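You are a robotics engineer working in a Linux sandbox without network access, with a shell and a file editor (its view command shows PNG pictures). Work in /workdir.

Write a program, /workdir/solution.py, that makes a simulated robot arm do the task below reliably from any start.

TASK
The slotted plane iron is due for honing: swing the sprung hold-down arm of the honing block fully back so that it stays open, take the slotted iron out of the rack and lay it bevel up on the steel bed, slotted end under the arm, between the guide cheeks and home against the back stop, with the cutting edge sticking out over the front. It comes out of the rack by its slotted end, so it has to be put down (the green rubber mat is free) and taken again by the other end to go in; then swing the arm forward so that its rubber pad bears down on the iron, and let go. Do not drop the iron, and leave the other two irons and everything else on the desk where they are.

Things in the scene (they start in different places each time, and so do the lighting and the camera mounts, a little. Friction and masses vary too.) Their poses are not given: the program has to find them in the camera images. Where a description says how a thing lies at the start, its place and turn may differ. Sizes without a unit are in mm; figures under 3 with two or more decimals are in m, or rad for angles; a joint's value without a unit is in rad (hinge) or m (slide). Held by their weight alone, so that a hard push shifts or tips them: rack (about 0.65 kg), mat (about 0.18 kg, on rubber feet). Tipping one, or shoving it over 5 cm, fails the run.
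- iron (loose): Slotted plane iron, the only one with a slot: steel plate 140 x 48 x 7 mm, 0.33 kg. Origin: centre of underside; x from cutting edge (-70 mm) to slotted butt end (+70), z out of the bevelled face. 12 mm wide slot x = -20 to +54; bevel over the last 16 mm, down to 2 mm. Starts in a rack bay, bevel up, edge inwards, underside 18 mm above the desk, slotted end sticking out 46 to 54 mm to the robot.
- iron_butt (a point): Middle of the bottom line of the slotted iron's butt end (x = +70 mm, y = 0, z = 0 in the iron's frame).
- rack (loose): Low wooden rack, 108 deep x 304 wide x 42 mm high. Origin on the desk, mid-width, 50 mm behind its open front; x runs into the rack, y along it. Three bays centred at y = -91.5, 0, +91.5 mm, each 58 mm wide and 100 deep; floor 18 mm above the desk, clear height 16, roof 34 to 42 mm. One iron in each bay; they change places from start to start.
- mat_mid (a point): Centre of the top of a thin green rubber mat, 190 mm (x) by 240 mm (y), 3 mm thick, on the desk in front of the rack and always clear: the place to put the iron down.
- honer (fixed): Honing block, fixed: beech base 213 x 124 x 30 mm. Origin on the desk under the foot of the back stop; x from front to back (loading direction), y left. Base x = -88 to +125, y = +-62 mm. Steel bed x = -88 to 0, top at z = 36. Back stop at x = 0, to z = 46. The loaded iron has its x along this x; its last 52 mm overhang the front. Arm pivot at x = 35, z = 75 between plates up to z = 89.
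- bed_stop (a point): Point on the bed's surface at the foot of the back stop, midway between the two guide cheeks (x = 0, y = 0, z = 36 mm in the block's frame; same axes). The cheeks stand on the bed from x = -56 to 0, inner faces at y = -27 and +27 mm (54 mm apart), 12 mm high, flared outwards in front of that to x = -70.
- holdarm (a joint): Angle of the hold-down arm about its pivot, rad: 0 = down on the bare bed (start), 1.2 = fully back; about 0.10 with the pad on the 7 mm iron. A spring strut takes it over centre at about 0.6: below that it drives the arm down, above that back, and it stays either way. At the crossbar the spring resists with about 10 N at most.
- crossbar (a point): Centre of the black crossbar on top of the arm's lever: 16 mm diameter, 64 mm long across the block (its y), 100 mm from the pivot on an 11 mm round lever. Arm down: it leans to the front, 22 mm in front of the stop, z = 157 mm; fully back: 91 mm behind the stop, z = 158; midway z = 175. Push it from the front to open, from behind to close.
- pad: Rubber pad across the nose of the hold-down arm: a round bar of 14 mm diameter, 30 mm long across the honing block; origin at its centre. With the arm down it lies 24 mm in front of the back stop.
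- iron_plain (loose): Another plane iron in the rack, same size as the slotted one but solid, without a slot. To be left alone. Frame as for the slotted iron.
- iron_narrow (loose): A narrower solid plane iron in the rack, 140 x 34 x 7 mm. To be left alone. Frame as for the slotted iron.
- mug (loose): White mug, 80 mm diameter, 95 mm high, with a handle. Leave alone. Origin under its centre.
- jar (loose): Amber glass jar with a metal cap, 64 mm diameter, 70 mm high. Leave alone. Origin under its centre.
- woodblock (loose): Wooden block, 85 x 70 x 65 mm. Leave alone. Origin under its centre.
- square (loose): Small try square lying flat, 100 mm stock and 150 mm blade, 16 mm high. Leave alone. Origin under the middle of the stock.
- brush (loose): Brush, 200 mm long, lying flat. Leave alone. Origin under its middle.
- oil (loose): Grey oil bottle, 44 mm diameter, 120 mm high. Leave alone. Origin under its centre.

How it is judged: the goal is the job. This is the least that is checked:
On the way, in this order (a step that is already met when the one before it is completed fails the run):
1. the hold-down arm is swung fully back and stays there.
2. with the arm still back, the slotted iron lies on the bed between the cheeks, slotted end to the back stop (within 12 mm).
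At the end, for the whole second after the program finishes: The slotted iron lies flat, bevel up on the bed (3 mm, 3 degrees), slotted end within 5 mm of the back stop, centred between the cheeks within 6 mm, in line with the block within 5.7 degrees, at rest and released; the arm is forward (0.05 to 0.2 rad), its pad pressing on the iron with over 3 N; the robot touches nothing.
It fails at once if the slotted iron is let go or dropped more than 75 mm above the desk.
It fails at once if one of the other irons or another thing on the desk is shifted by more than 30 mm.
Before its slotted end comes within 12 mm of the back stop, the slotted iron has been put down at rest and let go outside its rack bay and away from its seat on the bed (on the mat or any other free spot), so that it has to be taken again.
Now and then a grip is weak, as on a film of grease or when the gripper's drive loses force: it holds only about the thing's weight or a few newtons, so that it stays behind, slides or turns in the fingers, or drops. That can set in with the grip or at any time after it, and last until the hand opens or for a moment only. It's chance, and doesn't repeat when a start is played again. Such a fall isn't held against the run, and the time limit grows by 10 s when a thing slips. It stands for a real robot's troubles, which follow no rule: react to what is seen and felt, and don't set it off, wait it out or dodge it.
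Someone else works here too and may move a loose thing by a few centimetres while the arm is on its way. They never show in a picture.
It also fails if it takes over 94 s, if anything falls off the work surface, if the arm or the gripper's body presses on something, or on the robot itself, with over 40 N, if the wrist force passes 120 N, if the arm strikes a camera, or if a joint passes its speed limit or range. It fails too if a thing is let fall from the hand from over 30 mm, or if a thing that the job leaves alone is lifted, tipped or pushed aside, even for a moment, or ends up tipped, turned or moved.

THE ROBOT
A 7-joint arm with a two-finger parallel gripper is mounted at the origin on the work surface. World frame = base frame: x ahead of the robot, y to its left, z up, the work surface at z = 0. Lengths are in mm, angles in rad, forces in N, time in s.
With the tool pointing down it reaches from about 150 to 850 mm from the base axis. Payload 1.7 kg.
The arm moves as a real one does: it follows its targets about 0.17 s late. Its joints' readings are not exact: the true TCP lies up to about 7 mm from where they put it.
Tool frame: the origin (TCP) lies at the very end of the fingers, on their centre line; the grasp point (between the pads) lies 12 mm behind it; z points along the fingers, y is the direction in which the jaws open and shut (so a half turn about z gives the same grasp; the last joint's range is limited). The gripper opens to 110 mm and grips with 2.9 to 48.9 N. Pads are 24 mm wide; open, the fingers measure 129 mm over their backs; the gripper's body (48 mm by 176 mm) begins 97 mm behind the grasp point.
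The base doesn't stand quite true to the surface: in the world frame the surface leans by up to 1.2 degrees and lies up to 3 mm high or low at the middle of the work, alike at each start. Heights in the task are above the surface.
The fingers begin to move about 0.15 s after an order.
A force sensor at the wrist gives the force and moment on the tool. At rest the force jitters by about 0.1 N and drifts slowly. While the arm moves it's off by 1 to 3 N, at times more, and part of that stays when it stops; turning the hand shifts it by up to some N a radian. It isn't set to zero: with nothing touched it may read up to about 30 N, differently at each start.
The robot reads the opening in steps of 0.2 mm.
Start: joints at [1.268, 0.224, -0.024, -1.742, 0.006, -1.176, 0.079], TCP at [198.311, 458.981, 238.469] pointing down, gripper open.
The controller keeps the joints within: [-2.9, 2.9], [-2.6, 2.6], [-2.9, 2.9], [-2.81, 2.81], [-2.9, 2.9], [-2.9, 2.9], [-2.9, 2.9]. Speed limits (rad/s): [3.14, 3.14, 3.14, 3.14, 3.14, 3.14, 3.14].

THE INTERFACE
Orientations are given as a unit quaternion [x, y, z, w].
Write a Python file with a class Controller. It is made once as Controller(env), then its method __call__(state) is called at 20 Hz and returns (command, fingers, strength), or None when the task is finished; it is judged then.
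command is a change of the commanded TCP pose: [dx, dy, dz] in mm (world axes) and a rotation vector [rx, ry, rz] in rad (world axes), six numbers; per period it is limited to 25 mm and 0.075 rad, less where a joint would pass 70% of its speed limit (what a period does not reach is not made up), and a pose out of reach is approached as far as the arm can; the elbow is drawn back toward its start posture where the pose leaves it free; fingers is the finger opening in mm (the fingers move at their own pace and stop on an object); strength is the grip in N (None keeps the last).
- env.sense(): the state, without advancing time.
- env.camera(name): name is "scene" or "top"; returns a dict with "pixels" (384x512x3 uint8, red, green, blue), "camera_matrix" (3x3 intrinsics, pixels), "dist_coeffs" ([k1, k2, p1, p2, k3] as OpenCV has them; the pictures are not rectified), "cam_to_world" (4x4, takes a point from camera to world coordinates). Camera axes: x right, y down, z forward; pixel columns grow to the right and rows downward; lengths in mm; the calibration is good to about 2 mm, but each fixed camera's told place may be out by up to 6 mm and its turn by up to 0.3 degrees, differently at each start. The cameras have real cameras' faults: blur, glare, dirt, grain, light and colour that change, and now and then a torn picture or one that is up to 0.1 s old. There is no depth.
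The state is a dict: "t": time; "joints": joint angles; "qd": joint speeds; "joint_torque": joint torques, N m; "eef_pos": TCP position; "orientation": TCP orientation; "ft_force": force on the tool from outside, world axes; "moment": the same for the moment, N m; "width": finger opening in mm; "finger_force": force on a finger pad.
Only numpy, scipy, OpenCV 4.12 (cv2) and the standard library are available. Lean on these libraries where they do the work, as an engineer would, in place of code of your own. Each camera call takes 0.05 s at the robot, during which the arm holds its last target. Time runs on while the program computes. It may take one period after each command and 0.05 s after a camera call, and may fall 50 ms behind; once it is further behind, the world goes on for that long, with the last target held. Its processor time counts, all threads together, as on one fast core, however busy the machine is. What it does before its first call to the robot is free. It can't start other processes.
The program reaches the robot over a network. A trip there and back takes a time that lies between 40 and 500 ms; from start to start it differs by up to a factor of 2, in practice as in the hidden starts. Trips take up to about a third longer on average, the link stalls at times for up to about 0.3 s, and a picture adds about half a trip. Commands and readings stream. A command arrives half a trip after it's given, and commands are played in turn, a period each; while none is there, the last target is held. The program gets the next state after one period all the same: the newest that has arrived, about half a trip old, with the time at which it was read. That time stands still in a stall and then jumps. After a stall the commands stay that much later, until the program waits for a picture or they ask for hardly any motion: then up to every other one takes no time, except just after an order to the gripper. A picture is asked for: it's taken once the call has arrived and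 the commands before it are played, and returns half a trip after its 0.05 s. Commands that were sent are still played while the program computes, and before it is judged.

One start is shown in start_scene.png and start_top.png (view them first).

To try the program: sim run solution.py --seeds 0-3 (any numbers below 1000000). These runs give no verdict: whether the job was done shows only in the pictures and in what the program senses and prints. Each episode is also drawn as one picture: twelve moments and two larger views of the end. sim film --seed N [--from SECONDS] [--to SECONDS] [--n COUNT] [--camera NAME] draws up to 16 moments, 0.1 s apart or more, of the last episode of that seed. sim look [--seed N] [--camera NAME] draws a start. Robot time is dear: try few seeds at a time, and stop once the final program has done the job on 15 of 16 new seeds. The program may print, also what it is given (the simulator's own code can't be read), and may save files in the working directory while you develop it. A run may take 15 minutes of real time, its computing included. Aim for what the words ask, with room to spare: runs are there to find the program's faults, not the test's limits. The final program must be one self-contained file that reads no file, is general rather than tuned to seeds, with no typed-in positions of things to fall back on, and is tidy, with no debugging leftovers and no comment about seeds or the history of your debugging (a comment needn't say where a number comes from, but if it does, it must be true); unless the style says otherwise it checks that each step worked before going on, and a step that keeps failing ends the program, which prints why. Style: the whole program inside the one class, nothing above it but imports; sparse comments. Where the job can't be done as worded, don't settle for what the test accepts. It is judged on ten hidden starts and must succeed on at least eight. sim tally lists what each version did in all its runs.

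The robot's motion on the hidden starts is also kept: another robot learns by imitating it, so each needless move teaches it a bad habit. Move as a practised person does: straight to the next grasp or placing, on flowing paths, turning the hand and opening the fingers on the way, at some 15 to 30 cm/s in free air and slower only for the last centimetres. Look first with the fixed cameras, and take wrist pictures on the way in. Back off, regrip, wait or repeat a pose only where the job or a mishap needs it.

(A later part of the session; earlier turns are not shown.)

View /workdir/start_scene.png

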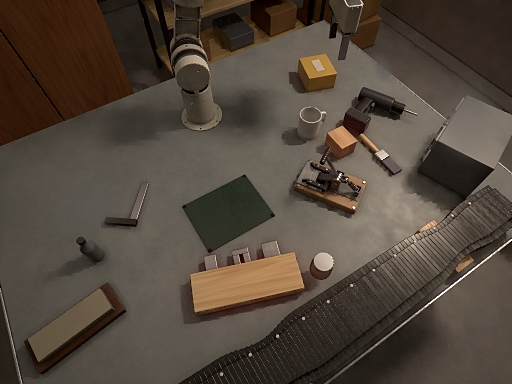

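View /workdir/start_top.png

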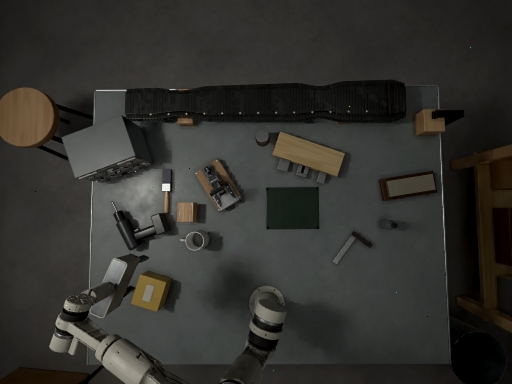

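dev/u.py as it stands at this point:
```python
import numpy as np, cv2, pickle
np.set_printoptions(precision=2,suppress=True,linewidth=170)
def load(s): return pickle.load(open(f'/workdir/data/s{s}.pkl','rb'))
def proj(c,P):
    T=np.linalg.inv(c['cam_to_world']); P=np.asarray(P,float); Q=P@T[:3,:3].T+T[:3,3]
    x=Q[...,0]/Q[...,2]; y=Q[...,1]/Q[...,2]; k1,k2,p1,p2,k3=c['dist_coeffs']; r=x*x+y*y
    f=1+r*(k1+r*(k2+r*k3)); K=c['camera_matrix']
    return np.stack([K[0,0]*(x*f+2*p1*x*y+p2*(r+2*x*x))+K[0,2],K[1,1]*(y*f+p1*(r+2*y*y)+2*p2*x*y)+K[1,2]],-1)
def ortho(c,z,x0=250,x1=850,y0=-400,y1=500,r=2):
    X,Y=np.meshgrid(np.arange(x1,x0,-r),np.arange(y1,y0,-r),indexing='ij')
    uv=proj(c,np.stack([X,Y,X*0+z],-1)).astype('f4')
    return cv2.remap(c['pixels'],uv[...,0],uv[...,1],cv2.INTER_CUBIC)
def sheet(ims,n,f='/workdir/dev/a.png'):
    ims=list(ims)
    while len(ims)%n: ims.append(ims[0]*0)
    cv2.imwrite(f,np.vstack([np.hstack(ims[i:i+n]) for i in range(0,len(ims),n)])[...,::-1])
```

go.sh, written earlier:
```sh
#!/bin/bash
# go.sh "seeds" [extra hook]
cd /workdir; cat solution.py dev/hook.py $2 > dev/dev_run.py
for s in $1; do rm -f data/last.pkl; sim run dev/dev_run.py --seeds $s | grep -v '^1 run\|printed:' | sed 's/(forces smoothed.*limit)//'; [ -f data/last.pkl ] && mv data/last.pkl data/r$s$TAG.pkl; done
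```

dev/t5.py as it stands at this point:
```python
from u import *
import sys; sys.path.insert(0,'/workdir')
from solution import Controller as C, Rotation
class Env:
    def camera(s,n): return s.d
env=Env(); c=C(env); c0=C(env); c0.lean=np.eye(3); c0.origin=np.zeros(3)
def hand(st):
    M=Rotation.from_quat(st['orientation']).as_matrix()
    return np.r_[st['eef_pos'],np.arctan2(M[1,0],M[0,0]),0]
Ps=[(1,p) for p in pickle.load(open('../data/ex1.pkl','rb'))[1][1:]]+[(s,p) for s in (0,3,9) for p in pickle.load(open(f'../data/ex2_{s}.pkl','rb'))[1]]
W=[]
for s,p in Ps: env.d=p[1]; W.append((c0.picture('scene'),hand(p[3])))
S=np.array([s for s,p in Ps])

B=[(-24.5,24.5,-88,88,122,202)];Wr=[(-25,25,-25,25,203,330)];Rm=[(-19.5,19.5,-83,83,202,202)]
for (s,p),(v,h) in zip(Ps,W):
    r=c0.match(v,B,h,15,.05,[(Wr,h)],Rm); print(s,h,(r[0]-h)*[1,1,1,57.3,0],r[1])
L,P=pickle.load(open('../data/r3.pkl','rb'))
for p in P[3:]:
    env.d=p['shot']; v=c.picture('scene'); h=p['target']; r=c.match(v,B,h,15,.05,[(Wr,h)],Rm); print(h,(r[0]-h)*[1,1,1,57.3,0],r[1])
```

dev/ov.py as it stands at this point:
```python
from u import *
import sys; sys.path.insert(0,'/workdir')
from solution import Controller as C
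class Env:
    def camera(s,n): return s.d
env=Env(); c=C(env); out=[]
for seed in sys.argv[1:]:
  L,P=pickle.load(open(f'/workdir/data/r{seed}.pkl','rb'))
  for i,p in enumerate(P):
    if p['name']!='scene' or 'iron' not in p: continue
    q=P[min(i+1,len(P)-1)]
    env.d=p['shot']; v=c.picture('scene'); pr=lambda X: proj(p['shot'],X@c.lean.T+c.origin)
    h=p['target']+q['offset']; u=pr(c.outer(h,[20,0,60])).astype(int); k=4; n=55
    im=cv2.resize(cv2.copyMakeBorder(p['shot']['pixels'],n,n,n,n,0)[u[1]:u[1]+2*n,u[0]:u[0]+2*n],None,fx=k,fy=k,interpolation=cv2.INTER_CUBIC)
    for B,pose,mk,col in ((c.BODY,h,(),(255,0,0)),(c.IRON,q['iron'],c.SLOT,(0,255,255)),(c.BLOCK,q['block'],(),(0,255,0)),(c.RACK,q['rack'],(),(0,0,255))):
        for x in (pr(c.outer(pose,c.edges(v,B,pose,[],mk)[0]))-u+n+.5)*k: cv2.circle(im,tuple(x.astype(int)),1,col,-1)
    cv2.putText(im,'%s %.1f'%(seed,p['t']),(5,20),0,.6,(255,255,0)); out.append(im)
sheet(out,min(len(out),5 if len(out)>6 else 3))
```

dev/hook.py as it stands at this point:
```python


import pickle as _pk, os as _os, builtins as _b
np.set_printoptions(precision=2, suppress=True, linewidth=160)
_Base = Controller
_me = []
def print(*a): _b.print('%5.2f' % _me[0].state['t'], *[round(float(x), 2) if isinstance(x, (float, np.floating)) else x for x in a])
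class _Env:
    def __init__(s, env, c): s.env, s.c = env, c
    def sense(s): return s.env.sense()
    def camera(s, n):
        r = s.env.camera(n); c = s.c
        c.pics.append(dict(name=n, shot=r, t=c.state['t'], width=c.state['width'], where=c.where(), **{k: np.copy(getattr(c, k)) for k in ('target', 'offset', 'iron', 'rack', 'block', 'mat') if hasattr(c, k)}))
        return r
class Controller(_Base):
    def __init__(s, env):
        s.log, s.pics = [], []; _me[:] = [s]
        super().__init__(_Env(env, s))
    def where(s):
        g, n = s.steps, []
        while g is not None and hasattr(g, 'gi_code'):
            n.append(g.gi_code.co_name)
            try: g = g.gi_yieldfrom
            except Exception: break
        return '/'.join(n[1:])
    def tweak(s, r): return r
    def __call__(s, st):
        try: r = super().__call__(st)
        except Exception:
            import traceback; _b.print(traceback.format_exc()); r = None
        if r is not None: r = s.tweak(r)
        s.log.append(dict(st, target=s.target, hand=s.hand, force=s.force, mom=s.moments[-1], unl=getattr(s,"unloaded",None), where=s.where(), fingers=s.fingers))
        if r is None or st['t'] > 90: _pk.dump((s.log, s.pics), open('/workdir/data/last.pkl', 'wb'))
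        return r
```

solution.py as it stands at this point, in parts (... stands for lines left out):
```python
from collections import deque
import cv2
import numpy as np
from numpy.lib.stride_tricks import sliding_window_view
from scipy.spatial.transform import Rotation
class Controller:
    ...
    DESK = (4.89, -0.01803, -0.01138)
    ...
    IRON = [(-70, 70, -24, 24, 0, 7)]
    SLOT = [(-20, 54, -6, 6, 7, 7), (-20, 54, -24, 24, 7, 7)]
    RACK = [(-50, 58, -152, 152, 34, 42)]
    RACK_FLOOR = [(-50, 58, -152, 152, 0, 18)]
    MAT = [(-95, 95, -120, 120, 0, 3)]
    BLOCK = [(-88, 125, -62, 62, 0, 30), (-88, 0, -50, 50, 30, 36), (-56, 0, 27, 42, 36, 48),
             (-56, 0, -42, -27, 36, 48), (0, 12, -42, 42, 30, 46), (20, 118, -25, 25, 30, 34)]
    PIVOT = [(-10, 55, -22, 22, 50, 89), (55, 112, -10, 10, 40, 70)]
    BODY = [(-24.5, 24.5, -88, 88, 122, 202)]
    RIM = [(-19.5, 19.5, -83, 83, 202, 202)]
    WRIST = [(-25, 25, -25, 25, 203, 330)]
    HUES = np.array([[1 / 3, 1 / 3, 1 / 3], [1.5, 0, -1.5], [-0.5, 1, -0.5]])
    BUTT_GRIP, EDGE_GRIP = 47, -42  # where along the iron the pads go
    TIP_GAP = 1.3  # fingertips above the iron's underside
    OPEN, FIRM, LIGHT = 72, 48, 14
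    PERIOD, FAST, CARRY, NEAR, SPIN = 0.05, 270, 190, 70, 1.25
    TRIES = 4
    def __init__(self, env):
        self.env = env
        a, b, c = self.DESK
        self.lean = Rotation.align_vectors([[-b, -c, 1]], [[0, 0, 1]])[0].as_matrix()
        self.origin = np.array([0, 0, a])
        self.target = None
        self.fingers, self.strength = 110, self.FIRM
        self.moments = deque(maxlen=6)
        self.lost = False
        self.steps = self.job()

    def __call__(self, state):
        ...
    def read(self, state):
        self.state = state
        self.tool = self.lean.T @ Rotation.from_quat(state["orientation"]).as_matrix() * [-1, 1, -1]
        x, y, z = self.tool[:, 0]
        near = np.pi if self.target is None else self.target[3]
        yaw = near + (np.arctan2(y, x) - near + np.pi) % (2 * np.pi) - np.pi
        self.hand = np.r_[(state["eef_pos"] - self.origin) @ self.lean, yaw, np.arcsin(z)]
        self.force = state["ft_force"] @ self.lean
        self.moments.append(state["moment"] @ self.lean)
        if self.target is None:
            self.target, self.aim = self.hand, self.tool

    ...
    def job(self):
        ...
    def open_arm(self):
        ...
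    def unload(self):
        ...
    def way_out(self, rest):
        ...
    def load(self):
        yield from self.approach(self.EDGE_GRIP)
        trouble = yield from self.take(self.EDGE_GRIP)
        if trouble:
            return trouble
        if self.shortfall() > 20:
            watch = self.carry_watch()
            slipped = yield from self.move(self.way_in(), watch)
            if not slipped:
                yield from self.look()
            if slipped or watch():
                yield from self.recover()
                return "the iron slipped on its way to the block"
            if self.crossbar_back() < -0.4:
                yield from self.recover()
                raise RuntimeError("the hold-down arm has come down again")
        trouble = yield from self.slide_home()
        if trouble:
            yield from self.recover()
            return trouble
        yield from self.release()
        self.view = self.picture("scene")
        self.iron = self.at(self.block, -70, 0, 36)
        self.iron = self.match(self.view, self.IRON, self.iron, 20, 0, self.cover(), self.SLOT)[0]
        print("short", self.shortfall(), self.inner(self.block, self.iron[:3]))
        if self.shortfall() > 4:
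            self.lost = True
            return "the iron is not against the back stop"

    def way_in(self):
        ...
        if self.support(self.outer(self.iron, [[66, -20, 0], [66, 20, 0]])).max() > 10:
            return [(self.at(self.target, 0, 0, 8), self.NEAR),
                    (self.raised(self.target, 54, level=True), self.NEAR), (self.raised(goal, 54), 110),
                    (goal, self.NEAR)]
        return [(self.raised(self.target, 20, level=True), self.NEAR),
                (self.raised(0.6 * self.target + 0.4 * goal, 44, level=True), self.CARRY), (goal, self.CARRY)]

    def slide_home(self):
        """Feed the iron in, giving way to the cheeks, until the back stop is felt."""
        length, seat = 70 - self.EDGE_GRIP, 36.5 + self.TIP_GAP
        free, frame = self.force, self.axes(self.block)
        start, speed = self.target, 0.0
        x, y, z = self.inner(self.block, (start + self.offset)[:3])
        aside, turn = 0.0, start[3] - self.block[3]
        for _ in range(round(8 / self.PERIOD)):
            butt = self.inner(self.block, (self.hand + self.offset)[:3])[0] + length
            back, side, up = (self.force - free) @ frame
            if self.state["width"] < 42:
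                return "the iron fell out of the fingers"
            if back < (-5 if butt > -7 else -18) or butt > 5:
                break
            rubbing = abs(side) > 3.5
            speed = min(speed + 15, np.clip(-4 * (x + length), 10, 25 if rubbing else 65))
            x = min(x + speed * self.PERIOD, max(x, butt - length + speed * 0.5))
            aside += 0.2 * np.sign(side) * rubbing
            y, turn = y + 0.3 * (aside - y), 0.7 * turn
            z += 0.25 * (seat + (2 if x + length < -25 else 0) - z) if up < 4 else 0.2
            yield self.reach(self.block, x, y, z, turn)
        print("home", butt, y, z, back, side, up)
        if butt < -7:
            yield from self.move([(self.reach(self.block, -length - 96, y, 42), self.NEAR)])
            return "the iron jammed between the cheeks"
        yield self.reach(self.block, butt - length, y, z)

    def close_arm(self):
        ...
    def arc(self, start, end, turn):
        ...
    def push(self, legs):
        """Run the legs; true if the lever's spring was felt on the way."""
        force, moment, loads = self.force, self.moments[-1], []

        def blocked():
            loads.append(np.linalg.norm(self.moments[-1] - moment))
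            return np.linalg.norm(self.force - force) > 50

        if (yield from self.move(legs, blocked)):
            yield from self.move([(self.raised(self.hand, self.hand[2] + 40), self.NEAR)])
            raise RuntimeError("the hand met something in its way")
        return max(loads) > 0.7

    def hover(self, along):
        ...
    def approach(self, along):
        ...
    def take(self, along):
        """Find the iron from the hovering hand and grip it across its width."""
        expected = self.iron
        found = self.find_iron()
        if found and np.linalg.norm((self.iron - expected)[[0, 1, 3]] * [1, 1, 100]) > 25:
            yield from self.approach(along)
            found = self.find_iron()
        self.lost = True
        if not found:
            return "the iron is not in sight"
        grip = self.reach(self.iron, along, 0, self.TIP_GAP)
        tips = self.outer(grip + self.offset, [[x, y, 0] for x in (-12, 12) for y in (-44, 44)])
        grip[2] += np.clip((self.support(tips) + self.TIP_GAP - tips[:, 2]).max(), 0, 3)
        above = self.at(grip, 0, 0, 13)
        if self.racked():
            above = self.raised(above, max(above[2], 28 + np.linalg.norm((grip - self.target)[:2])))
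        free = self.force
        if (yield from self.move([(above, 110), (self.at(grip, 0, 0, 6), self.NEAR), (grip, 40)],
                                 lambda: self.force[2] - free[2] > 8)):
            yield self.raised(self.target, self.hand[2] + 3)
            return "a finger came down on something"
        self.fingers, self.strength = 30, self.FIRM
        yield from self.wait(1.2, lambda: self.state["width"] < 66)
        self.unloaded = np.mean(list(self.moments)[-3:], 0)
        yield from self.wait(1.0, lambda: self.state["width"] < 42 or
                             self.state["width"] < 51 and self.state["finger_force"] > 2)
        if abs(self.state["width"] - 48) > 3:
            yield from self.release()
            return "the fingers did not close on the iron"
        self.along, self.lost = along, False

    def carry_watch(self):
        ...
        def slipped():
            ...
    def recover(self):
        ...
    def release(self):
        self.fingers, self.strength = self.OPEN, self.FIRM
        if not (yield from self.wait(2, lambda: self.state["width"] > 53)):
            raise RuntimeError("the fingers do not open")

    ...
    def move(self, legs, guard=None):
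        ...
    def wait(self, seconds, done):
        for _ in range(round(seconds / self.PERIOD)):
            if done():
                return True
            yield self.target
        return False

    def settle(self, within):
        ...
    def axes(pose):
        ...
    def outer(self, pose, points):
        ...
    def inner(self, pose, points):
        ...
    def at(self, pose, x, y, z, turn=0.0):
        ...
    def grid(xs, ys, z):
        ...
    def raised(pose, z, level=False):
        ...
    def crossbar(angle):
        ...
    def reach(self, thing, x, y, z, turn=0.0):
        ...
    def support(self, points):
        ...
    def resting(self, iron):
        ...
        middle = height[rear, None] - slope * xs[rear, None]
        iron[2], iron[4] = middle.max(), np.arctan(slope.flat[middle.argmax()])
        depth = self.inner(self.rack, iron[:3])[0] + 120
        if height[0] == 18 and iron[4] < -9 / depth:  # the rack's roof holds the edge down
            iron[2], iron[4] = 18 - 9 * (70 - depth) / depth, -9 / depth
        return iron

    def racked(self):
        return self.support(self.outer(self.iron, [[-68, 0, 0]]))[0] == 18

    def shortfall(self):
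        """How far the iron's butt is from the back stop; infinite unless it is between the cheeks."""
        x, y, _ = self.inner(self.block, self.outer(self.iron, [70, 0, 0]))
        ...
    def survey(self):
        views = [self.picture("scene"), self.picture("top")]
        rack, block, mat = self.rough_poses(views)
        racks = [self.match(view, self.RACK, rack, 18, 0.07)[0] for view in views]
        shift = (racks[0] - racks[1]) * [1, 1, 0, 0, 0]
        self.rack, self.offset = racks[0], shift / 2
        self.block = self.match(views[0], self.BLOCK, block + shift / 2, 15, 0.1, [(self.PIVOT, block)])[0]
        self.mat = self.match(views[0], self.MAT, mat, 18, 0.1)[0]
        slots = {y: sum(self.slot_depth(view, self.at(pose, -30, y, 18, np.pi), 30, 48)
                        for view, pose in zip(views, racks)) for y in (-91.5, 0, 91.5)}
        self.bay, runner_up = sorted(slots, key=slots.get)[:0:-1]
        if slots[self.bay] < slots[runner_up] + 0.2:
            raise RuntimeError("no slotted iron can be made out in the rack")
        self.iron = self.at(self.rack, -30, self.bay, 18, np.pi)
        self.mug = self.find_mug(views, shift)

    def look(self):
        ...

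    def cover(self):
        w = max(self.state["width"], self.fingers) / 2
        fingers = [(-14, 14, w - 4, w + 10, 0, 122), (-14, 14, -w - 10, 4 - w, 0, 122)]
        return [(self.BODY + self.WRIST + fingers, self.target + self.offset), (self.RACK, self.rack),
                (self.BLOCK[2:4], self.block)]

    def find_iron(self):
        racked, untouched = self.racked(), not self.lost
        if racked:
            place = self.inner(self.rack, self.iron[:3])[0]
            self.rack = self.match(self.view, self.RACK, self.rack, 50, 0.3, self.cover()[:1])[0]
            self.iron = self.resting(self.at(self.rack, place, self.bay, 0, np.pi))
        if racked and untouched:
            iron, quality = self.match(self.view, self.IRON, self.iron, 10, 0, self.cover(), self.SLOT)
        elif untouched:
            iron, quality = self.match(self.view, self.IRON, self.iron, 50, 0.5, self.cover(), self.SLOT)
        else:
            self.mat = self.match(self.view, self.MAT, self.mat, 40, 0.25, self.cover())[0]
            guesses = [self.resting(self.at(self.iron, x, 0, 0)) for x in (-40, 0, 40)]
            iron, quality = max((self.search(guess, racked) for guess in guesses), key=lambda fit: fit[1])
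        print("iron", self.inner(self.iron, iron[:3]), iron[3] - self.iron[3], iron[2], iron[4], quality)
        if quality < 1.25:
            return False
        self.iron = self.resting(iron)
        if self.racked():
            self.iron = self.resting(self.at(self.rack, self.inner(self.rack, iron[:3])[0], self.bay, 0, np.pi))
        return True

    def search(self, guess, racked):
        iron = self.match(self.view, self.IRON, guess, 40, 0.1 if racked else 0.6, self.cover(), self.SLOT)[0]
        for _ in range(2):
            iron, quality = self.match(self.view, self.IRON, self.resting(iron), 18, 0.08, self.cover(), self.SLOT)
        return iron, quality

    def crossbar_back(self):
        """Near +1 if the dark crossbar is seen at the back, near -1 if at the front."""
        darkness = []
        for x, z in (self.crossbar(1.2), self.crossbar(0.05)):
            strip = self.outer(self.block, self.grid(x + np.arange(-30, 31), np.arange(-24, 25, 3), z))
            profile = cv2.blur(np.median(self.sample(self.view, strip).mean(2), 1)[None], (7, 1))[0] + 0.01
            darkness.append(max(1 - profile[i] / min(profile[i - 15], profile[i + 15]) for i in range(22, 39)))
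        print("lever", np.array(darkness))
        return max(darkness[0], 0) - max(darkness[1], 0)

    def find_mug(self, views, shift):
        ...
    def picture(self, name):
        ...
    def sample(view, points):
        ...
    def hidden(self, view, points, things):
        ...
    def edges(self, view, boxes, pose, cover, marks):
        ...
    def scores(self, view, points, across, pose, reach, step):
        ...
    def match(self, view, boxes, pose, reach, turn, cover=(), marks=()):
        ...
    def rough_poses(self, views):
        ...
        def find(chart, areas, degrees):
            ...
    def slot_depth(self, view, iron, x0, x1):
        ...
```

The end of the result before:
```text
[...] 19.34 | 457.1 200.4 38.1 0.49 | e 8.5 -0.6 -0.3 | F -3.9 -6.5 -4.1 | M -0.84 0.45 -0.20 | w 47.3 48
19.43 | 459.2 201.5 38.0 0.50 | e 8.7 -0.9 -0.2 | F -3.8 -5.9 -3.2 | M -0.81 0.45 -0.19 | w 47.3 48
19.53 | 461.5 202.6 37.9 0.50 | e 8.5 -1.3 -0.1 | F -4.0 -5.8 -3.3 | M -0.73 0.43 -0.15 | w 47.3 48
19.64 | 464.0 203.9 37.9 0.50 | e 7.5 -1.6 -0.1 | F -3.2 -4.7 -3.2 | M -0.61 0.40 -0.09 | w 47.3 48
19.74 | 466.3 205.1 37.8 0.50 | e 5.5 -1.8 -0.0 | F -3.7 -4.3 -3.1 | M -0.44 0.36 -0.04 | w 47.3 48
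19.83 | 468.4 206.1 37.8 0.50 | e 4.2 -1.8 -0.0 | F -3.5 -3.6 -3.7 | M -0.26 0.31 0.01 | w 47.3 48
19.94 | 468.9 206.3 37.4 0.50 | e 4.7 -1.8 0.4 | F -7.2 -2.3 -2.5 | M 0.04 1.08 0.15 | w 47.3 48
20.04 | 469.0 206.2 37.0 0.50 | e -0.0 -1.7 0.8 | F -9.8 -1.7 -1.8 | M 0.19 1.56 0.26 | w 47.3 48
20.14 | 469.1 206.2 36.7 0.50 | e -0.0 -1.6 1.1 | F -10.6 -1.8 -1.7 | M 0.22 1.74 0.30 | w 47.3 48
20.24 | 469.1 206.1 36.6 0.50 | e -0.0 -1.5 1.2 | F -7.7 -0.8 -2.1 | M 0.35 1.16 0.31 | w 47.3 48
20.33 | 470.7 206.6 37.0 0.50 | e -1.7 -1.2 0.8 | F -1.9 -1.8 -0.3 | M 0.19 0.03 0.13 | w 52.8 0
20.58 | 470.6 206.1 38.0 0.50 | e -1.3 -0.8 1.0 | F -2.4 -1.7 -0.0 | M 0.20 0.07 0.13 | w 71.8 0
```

```bash
cd /workdir/dev; cat > t7.py <<'E'
from u import *
import sys,time; sys.path.insert(0,'/workdir')
import solution; solution.print=lambda *a:None
class Env:
    def camera(s,n): return s.d[n][0]
env=Env(); c=solution.Controller(env); out=[]
for s in range(24):
    env.d=load(s); c.survey(); r=[]
    for n in ('scene','top'):
        v=c.picture(n); rack=c.match(v,c.RACK,c.rack,18,.03)[0]; g=c.at(rack,-30,c.bay,18,np.pi)
        p,q=c.match(v,c.IRON,g,10,0,[(c.RACK,rack)],c.SLOT); r+=[c.inner(g,p[:3])[:2],round(float(q),2)]
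        if n=='scene':
            a=(c.sample(v,c.outer(p,c.grid(np.arange(10,90,.3),np.arange(-40,40,.3),7))).transpose(1,0,2)[::-1]*120).clip(0,255).astype('u1').copy()
            Q=lambda x,y:(int((x-10)/.3),int((40-y)/.3))
            for B in c.IRON+c.SLOT: cv2.rectangle(a,Q(B[0],B[2]),Q(B[1],B[3]),(0,255,0))
            out.append(a)
    print(s,*r)
sheet(out,6)
L,P=pickle.load(open('../data/r3.pkl','rb'))
print([(round(l['t'],2),round(np.degrees(l['hand'][4]),2)) for l in L if 7.6<l['t']<9.2][::2])
E
python3 t7.py | sed 's/np.float64//g'
```

View /workdir/dev/a.png

```text
0 [-3.98 -2.09] 1.89 [-2.49 -1.  ] 1.79
1 [-1.54  2.17] 2.19 [2.   1.55] 1.64
2 [ 0.41 -1.41] 2.3 [ 1.26 -1.96] 1.64
3 [-1.36  0.89] 1.82 [2.53 1.26] 1.45
4 [-0.83  0.28] 2.04 [-0.96  0.37] 1.64
5 [ 0.02 -2.18] 1.8 [ 2.5  -2.02] 1.59
6 [-3.35 -1.2 ] 1.88 [-3.46 -2.19] 1.55
7 [-1.48  0.77] 2.0 [-2.99  1.58] 1.55
8 [ 1.24 -0.53] 2.13 [ 2.94 -0.25] 1.75
9 [ 0.67 -1.62] 2.31 [ 2.97 -1.89] 1.66
10 [-0.26 -2.46] 2.01 [-1.34 -1.85] 1.42
11 [-1.09  0.2 ] 2.43 [-0.32 -0.14] 1.66
12 [-3.37 -0.07] 2.07 [-1.65 -0.03] 1.77
13 [1.47 0.63] 2.39 [2.97 0.31] 1.65
14 [-5.22 -3.73] 1.84 [-3.93 -2.45] 1.53
15 [-2.47  1.82] 2.17 [0.25 0.82] 1.72
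16 [4.49 0.42] 1.89 [5.05 0.32] 1.67
17 [-1.4  -0.15] 2.05 [-0.09  0.84] 1.63
18 [-1.58 -2.47] 2.33 [-1.22 -3.22] 1.74
19 [-1.44  0.13] 2.3 [ 0.07 -0.22] 1.9
20 [2.17 0.76] 2.15 [4.6  0.85] 1.57
21 [-0.26 -1.44] 1.81 [ 0.02 -1.5 ] 1.34
22 [-3.65 -1.09] 2.15 [-2.71 -0.29] 1.51
23 [-1.17 -1.01] 2.03 [-1.38 -0.92] 1.59
[(7.65, (-0.0)), (7.75, (-0.01)), (7.86, (0.03)), (7.95, (0.08)), (8.06, (0.06)), (8.15, (0.05)), (8.26, (0.05)), (8.35, (0.02)), (8.45, (-0.05)), (8.54, (-0.02)), (8.64, (-0.02)), (8.76, (0.02)), (8.85, (0.02)), (8.95, (0.02)), (9.04, (0.04)), (9.16, (0.04))]
```

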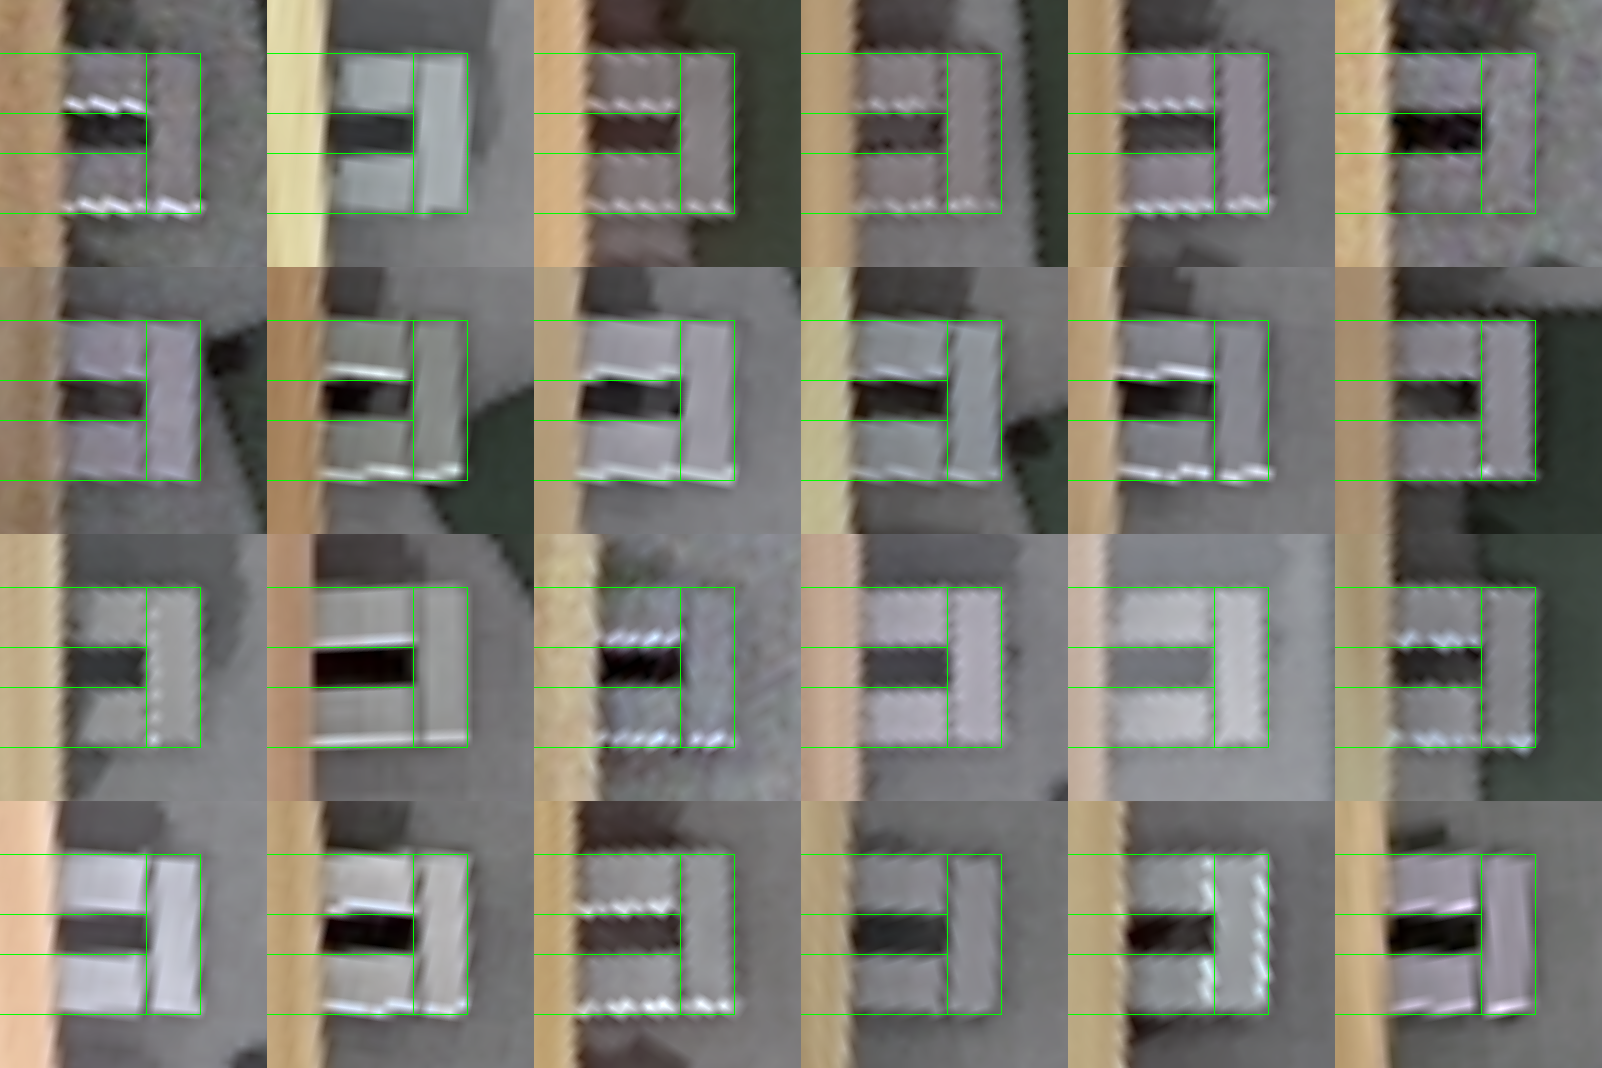

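```bash
cd /workdir; python3 - <<'E'
s=open('solution.py').read()
def rep(a,b):
    global s
    assert s.count(a)==1,(a,s.count(a)); s=s.replace(a,b)
def between(a,b,new):
    global s
    i=s.index(a); j=s.index(b,i); s=s[:i]+new+s[j:]
rep('''        self.iron = self.at(self.rack, -30, self.bay, 18, np.pi)
        self.mug''','''        iron = self.at(self.rack, -30, self.bay, 18, np.pi)
        self.iron = self.in_bay(self.match(views[0], self.IRON, iron, 7, 0, [(self.RACK, self.rack)], self.SLOT)[0])
        self.mug''')
between("    def find_iron","    def search",'''    def find_iron(self):
        racked = self.racked()
        if racked:
            place = self.inner(self.rack, self.iron[:3])[0]
            self.rack = self.match(self.view, self.RACK, self.rack, 50, 0.3, self.cover()[:1])[0]
            self.iron = self.in_bay(self.at(self.rack, place, self.bay, 0))
            slot = self.slot_depth(self.view, self.iron, 34, 50) - self.slot_depth(self.view, self.iron, 60, 68)
            print("slot", slot)
            if slot > 0.15 and not self.lost:
                return True
        if racked or self.lost:
            self.mat = self.match(self.view, self.MAT, self.mat, 40, 0.25, self.cover())[0]
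            guesses = [self.resting(self.at(self.iron, x, 0, 0)) for x in (-40, 0, 40)]
            iron, quality = max((self.search(guess, racked) for guess in guesses), key=lambda fit: fit[1])
        else:
            iron, quality = self.match(self.view, self.IRON, self.iron, 50, 0.5, self.cover(), self.SLOT)
        print("iron", self.inner(self.iron, iron[:3]), iron[3] - self.iron[3], iron[2], iron[4], quality)
        if quality < 1.25:
            return False
        self.iron = self.resting(iron)
        if self.racked():
            self.iron = self.in_bay(iron)
        return True

    def held_iron(self):
        """Where the iron in the fingers is seen, relative to where the hand's pose puts it."""
        expected = self.at(self.target + self.offset, -self.along, 0, -self.TIP_GAP)
        seen, quality = self.match(self.view, self.IRON, expected, 12, 0, self.cover(), self.SLOT)
        x, y, _ = self.inner(expected, seen[:3])
        print("held", x, y, quality)
        return (x, y) if quality > 1.25 and abs(y) < 8 else (0, 0)

''')
rep('''    def racked(self):''','''    def in_bay(self, iron):
        return self.resting(self.at(self.rack, self.inner(self.rack, iron[:3])[0], self.bay, 0, np.pi))

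    def racked(self):''')
rep('''        self.unloaded = np.mean(list(self.moments)[-3:], 0)
''','')
rep("        yield from self.wait(1.2, lambda: self.state[\"width\"] < 66)\n","")
rep("yield from self.wait(1.0, lambda: self.state[\"width\"] < 42 or","yield from self.wait(2, lambda: self.state[\"width\"] < 42 or")
rep('''        free = self.force
        if (yield from self.move([(above, 110), (self.at(grip, 0, 0, 6), self.NEAR), (grip, 40)],
                                 lambda: self.force[2] - free[2] > 8)):''','''        yield self.target
        free, self.unloaded = self.force, self.moment
        if (yield from self.move([(above, 110), (self.at(grip, 0, 0, 6), self.NEAR), (grip, 40)],
                                 lambda: self.force[2] - free[2] > 8)):''')
rep("        self.moments = deque(maxlen=6)\n","")
rep('self.moments.append(state["moment"] @ self.lean)','self.moment = state["moment"] @ self.lean')
s=s.replace("self.moments[-1]","self.moment")
rep("        self.fingers, self.strength = self.OPEN, self.FIRM\n","        self.fingers = self.OPEN\n")
rep('''        if self.shortfall() > 20:
''','''        ahead, aside = 0, 0
        if self.shortfall() > 20:
''')
rep('''again")
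        trouble = yield from self.slide_home()''','''again")
            ahead, aside = self.held_iron()
        trouble = yield from self.slide_home(70 - self.EDGE_GRIP + ahead, -aside)''')
rep("def slide_home(self):","def slide_home(self, length, aside):")
rep("length, seat = 70 - self.EDGE_GRIP, 36.5 + self.TIP_GAP","seat = 36.5 + self.TIP_GAP")
rep("aside, turn = 0.0, start[3] - self.block[3]","turn = start[3] - self.block[3]")
rep("self.shortfall() > 4:","self.shortfall() > 5:")
open('solution.py','w').write(s)
E
sed -i 's/mom=s.moments\[-1\]/mom=s.moment/' dev/hook.py
cat > dev/st.py <<'E'
from u import *
import sys
for seed in sys.argv[1:]:
    L,P=pickle.load(open(f'/workdir/data/r{seed}.pkl','rb')); print(seed,'q7max %.2f q3min %.2f ffmin'%(max(l['joints'][6] for l in L),min(l['joints'][2] for l in L)))
    for w,al in (('unload/move',47),('load/move',-42)):
        r=[]
        for l in L:
            if l['where']==w and l['hand'][2]>(21.5 if al>0 else 19):
                a=l['hand'][3]; r.append((l['mom']-l['unl'])@[-np.sin(a),np.cos(a),0]/(-.0032*al))
        r=np.array(r)
        if len(r)>7: m=np.median(np.lib.stride_tricks.sliding_window_view(r,7),1); print('  ',w,'min %.2f max %.2f'%(m.min(),m.max()),m[::5].round(1), min(l['finger_force'] for l in L if l['where']==w).__round__(1))
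    f=[l for l in L if 'slide_home' in l['where']]
    if f:
        a=f[0]['hand'][3]; F=np.array([l['force']-f[0]['force'] for l in f])@np.array([[np.cos(a),-np.sin(a),0],[np.sin(a),np.cos(a),0],[0,0,1]]); print('   slide F',F.min(0),F.max(0))
    i=int(np.argmax([np.linalg.norm(l['force']-L[0]['force']) for l in L])); print('   peak',L[i]['where'],'%.1f'%L[i]['t'],L[i]['force']-L[0]['force'])
E
dev/go.sh "1 2 5 18"; cd dev; python3 st.py 1 2 5 18
```

```text
seed 1: ran (31.81 s, 0.28 s of it while the program computed)
  peaks : {'wrist_N': 46.12, 'joint_speed': 0.3}
     6.47 offset [3.48 2.85] 2.3
     6.47 lever [0.54 0.34]
     6.47 slot 1.01
    12.96 offset [5.   0.89] 1.91
    12.96 iron [0.26 0.2  0.  ] -0.02 3.0 0.0 2.77
    15.97 offset [3.5  1.46] 2.5
    15.97 lever [0.7  0.01]
    15.97 held -3.67 -6.26 1.35
    16.88 home -88.78 6.23 39.91 -25.79 -0.91 7.31
    19.52 load: the iron jammed between the cheeks
    20.47 offset [3.78 1.24] 2.69
    20.47 iron [ 6.41 -0.47 -0.11] -0.0 2.89 -0.04 2.04
    23.03 offset [3.78 1.67] 2.59
    23.03 lever [0.7 0. ]
    23.03 held -5.05 -0.41 1.93
    25.62 home -1.52 0.41 37.8 -5.94 -0.07 4.39
    26.02 short 1.43 [-71.43   0.46  36.  ]
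    30.30 lever [0.01 0.67]
seed 1 drawn, picture: /workdir/pics/film_34_1.png
seed 2: ran (36.07 s, 0.39 s of it while the program computed)
  peaks : {'wrist_N': 29.83, 'joint_speed': 0.38}
     6.18 offset [0.79 5.98] 2.43
     6.18 lever [ 0.42 -0.01]
     6.18 slot 0.56
    11.85 unload: the iron slipped on its way to the mat
    12.85 offset [1.37 5.6 ] 2.32
    12.85 iron [-0.25 -1.47  0.  ] 0.0 3.0 0.0 2.39
    17.90 unload: the iron slipped on its way to the mat
    18.90 offset [0.74 4.88] 1.96
    18.90 iron [1.9  0.97 0.  ] 0.01 3.0 0.0 2.27
    23.88 offset [1.08 4.33] 2.16
    23.88 iron [-1.14  1.03  0.  ] 0.01 3.0 0.0 2.89
    27.72 offset [-0.4   3.92] 1.92
    27.72 lever [ 0.43 -0.02]
    27.72 held -4.29 4.43 1.67
    29.83 home -6.38 -4.43 37.83 -6.08 -0.87 0.38
    30.19 short 0.71 [-70.71   0.11  36.  ]
    34.60 lever [-0.08  0.2 ]
seed 2 drawn, picture: /workdir/pics/film_35_2.png
seed 5: ran (24.57 s, 0.16 s of it while the program computed)
  peaks : {'wrist_N': 14.72, 'joint_speed': 0.32}
     6.17 offset [0.91 1.64] 2.0
     6.17 lever [0.78 0.04]
     6.17 slot 0.95
    13.12 offset [ 0.49 -1.15] 1.59
    13.12 iron [-1.04 -1.54  0.  ] 0.02 3.0 0.0 2.35
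    16.23 offset [0.45 0.54] 2.12
    16.23 lever [0.75 0.02]
    16.23 held -0.21 0.83 1.74
    18.68 home -1.63 -0.83 37.8 -6.02 -0.18 0.83
    19.02 short -0.37 [-69.63  -0.7   36.  ]
    23.11 lever [-0.01  0.75]
seed 5 drawn, picture: /workdir/pics/film_36_5.png
seed 18: ran (29.15 s, 0.16 s of it while the program computed)
  peaks : {'wrist_N': 44.69, 'joint_speed': 0.66}
     6.72 offset [5.86 4.09] 2.0
     6.72 lever [0.6  0.13]
     6.72 slot 0.62
    13.87 offset [7.66 3.78] 2.28
    13.87 iron [ 3.43 -0.44  0.  ] 0.0 3.0 0.0 2.97
    19.92 offset [9.28 0.42] 2.25
    19.92 lever [0.55 0.24]
    19.92 held 2.07 10.61 1.11
    23.23 home -1.18 -4.4 37.8 -5.56 0.35 0.53
    23.57 short -0.7 [-69.3    1.03  36.  ]
    27.66 lever [-0.08  0.47]
seed 18 drawn, picture: /workdir/pics/film_37_18.png
1 q7max 2.61 q3min -0.41 ffmin
   unload/move min 0.84 max 1.14 [0.8 0.9 1.  1.  1.1 1.  1.  1.  1.1 1. ] 47.7
   load/move min 1.06 max 1.27 [1.3 1.1 1.1] 25.1
   slide F [-45.12  -1.23  -1.36] [ 1.39  0.98 14.5 ]
   peak load/slide_home/move 17.1 [-26.61 -35.46  11.27]
2 q7max 2.89 q3min -0.69 ffmin
   unload/move min 0.33 max 1.26 [1.  1.1 1.1 1.1 1.3 0.7 0.5 0.9 0.6 0.3 1.2 0.5] 47.9
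   load/move min 1.13 max 1.25 [1.1 1.2 1.2 1.2 1.1] 48.0
   slide F [-6.08 -1.7  -0.93] [0.76 0.   1.09]
   peak open_arm/push/move 2.8 [-23.21 -10.44  16.72]
5 q7max 2.62 q3min -0.46 ffmin
   unload/move min 0.57 max 1.52 [1.  1.1 1.1 1.2 1.5 1.1 1.1 1.  1.  0.8 0.6] 48.0
   load/move min 1.60 max 1.66 [1.6 1.6] 48.0
   slide F [-6.02 -0.71 -0.95] [1.49 1.06 2.04]
   peak open_arm/push/move 3.6 [-11.47  -8.33   3.2 ]
18 q7max 2.89 q3min -0.79 ffmin
   unload/move min 0.64 max 1.12 [0.6 0.9 0.9 1.  1.1 0.9 0.9 0.8 0.9 0.9 0.9] 48.0
   load/move min 0.81 max 1.15 [1.  1.1 1.1 1.  1.  1.  1.  1.1 1.  1. ] 48.0
   slide F [-13.93  -5.68  -1.1 ] [1.26 1.19 2.2 ]
   peak open_arm/push/move 2.6 [-28.56 -15.26  30.95]
```

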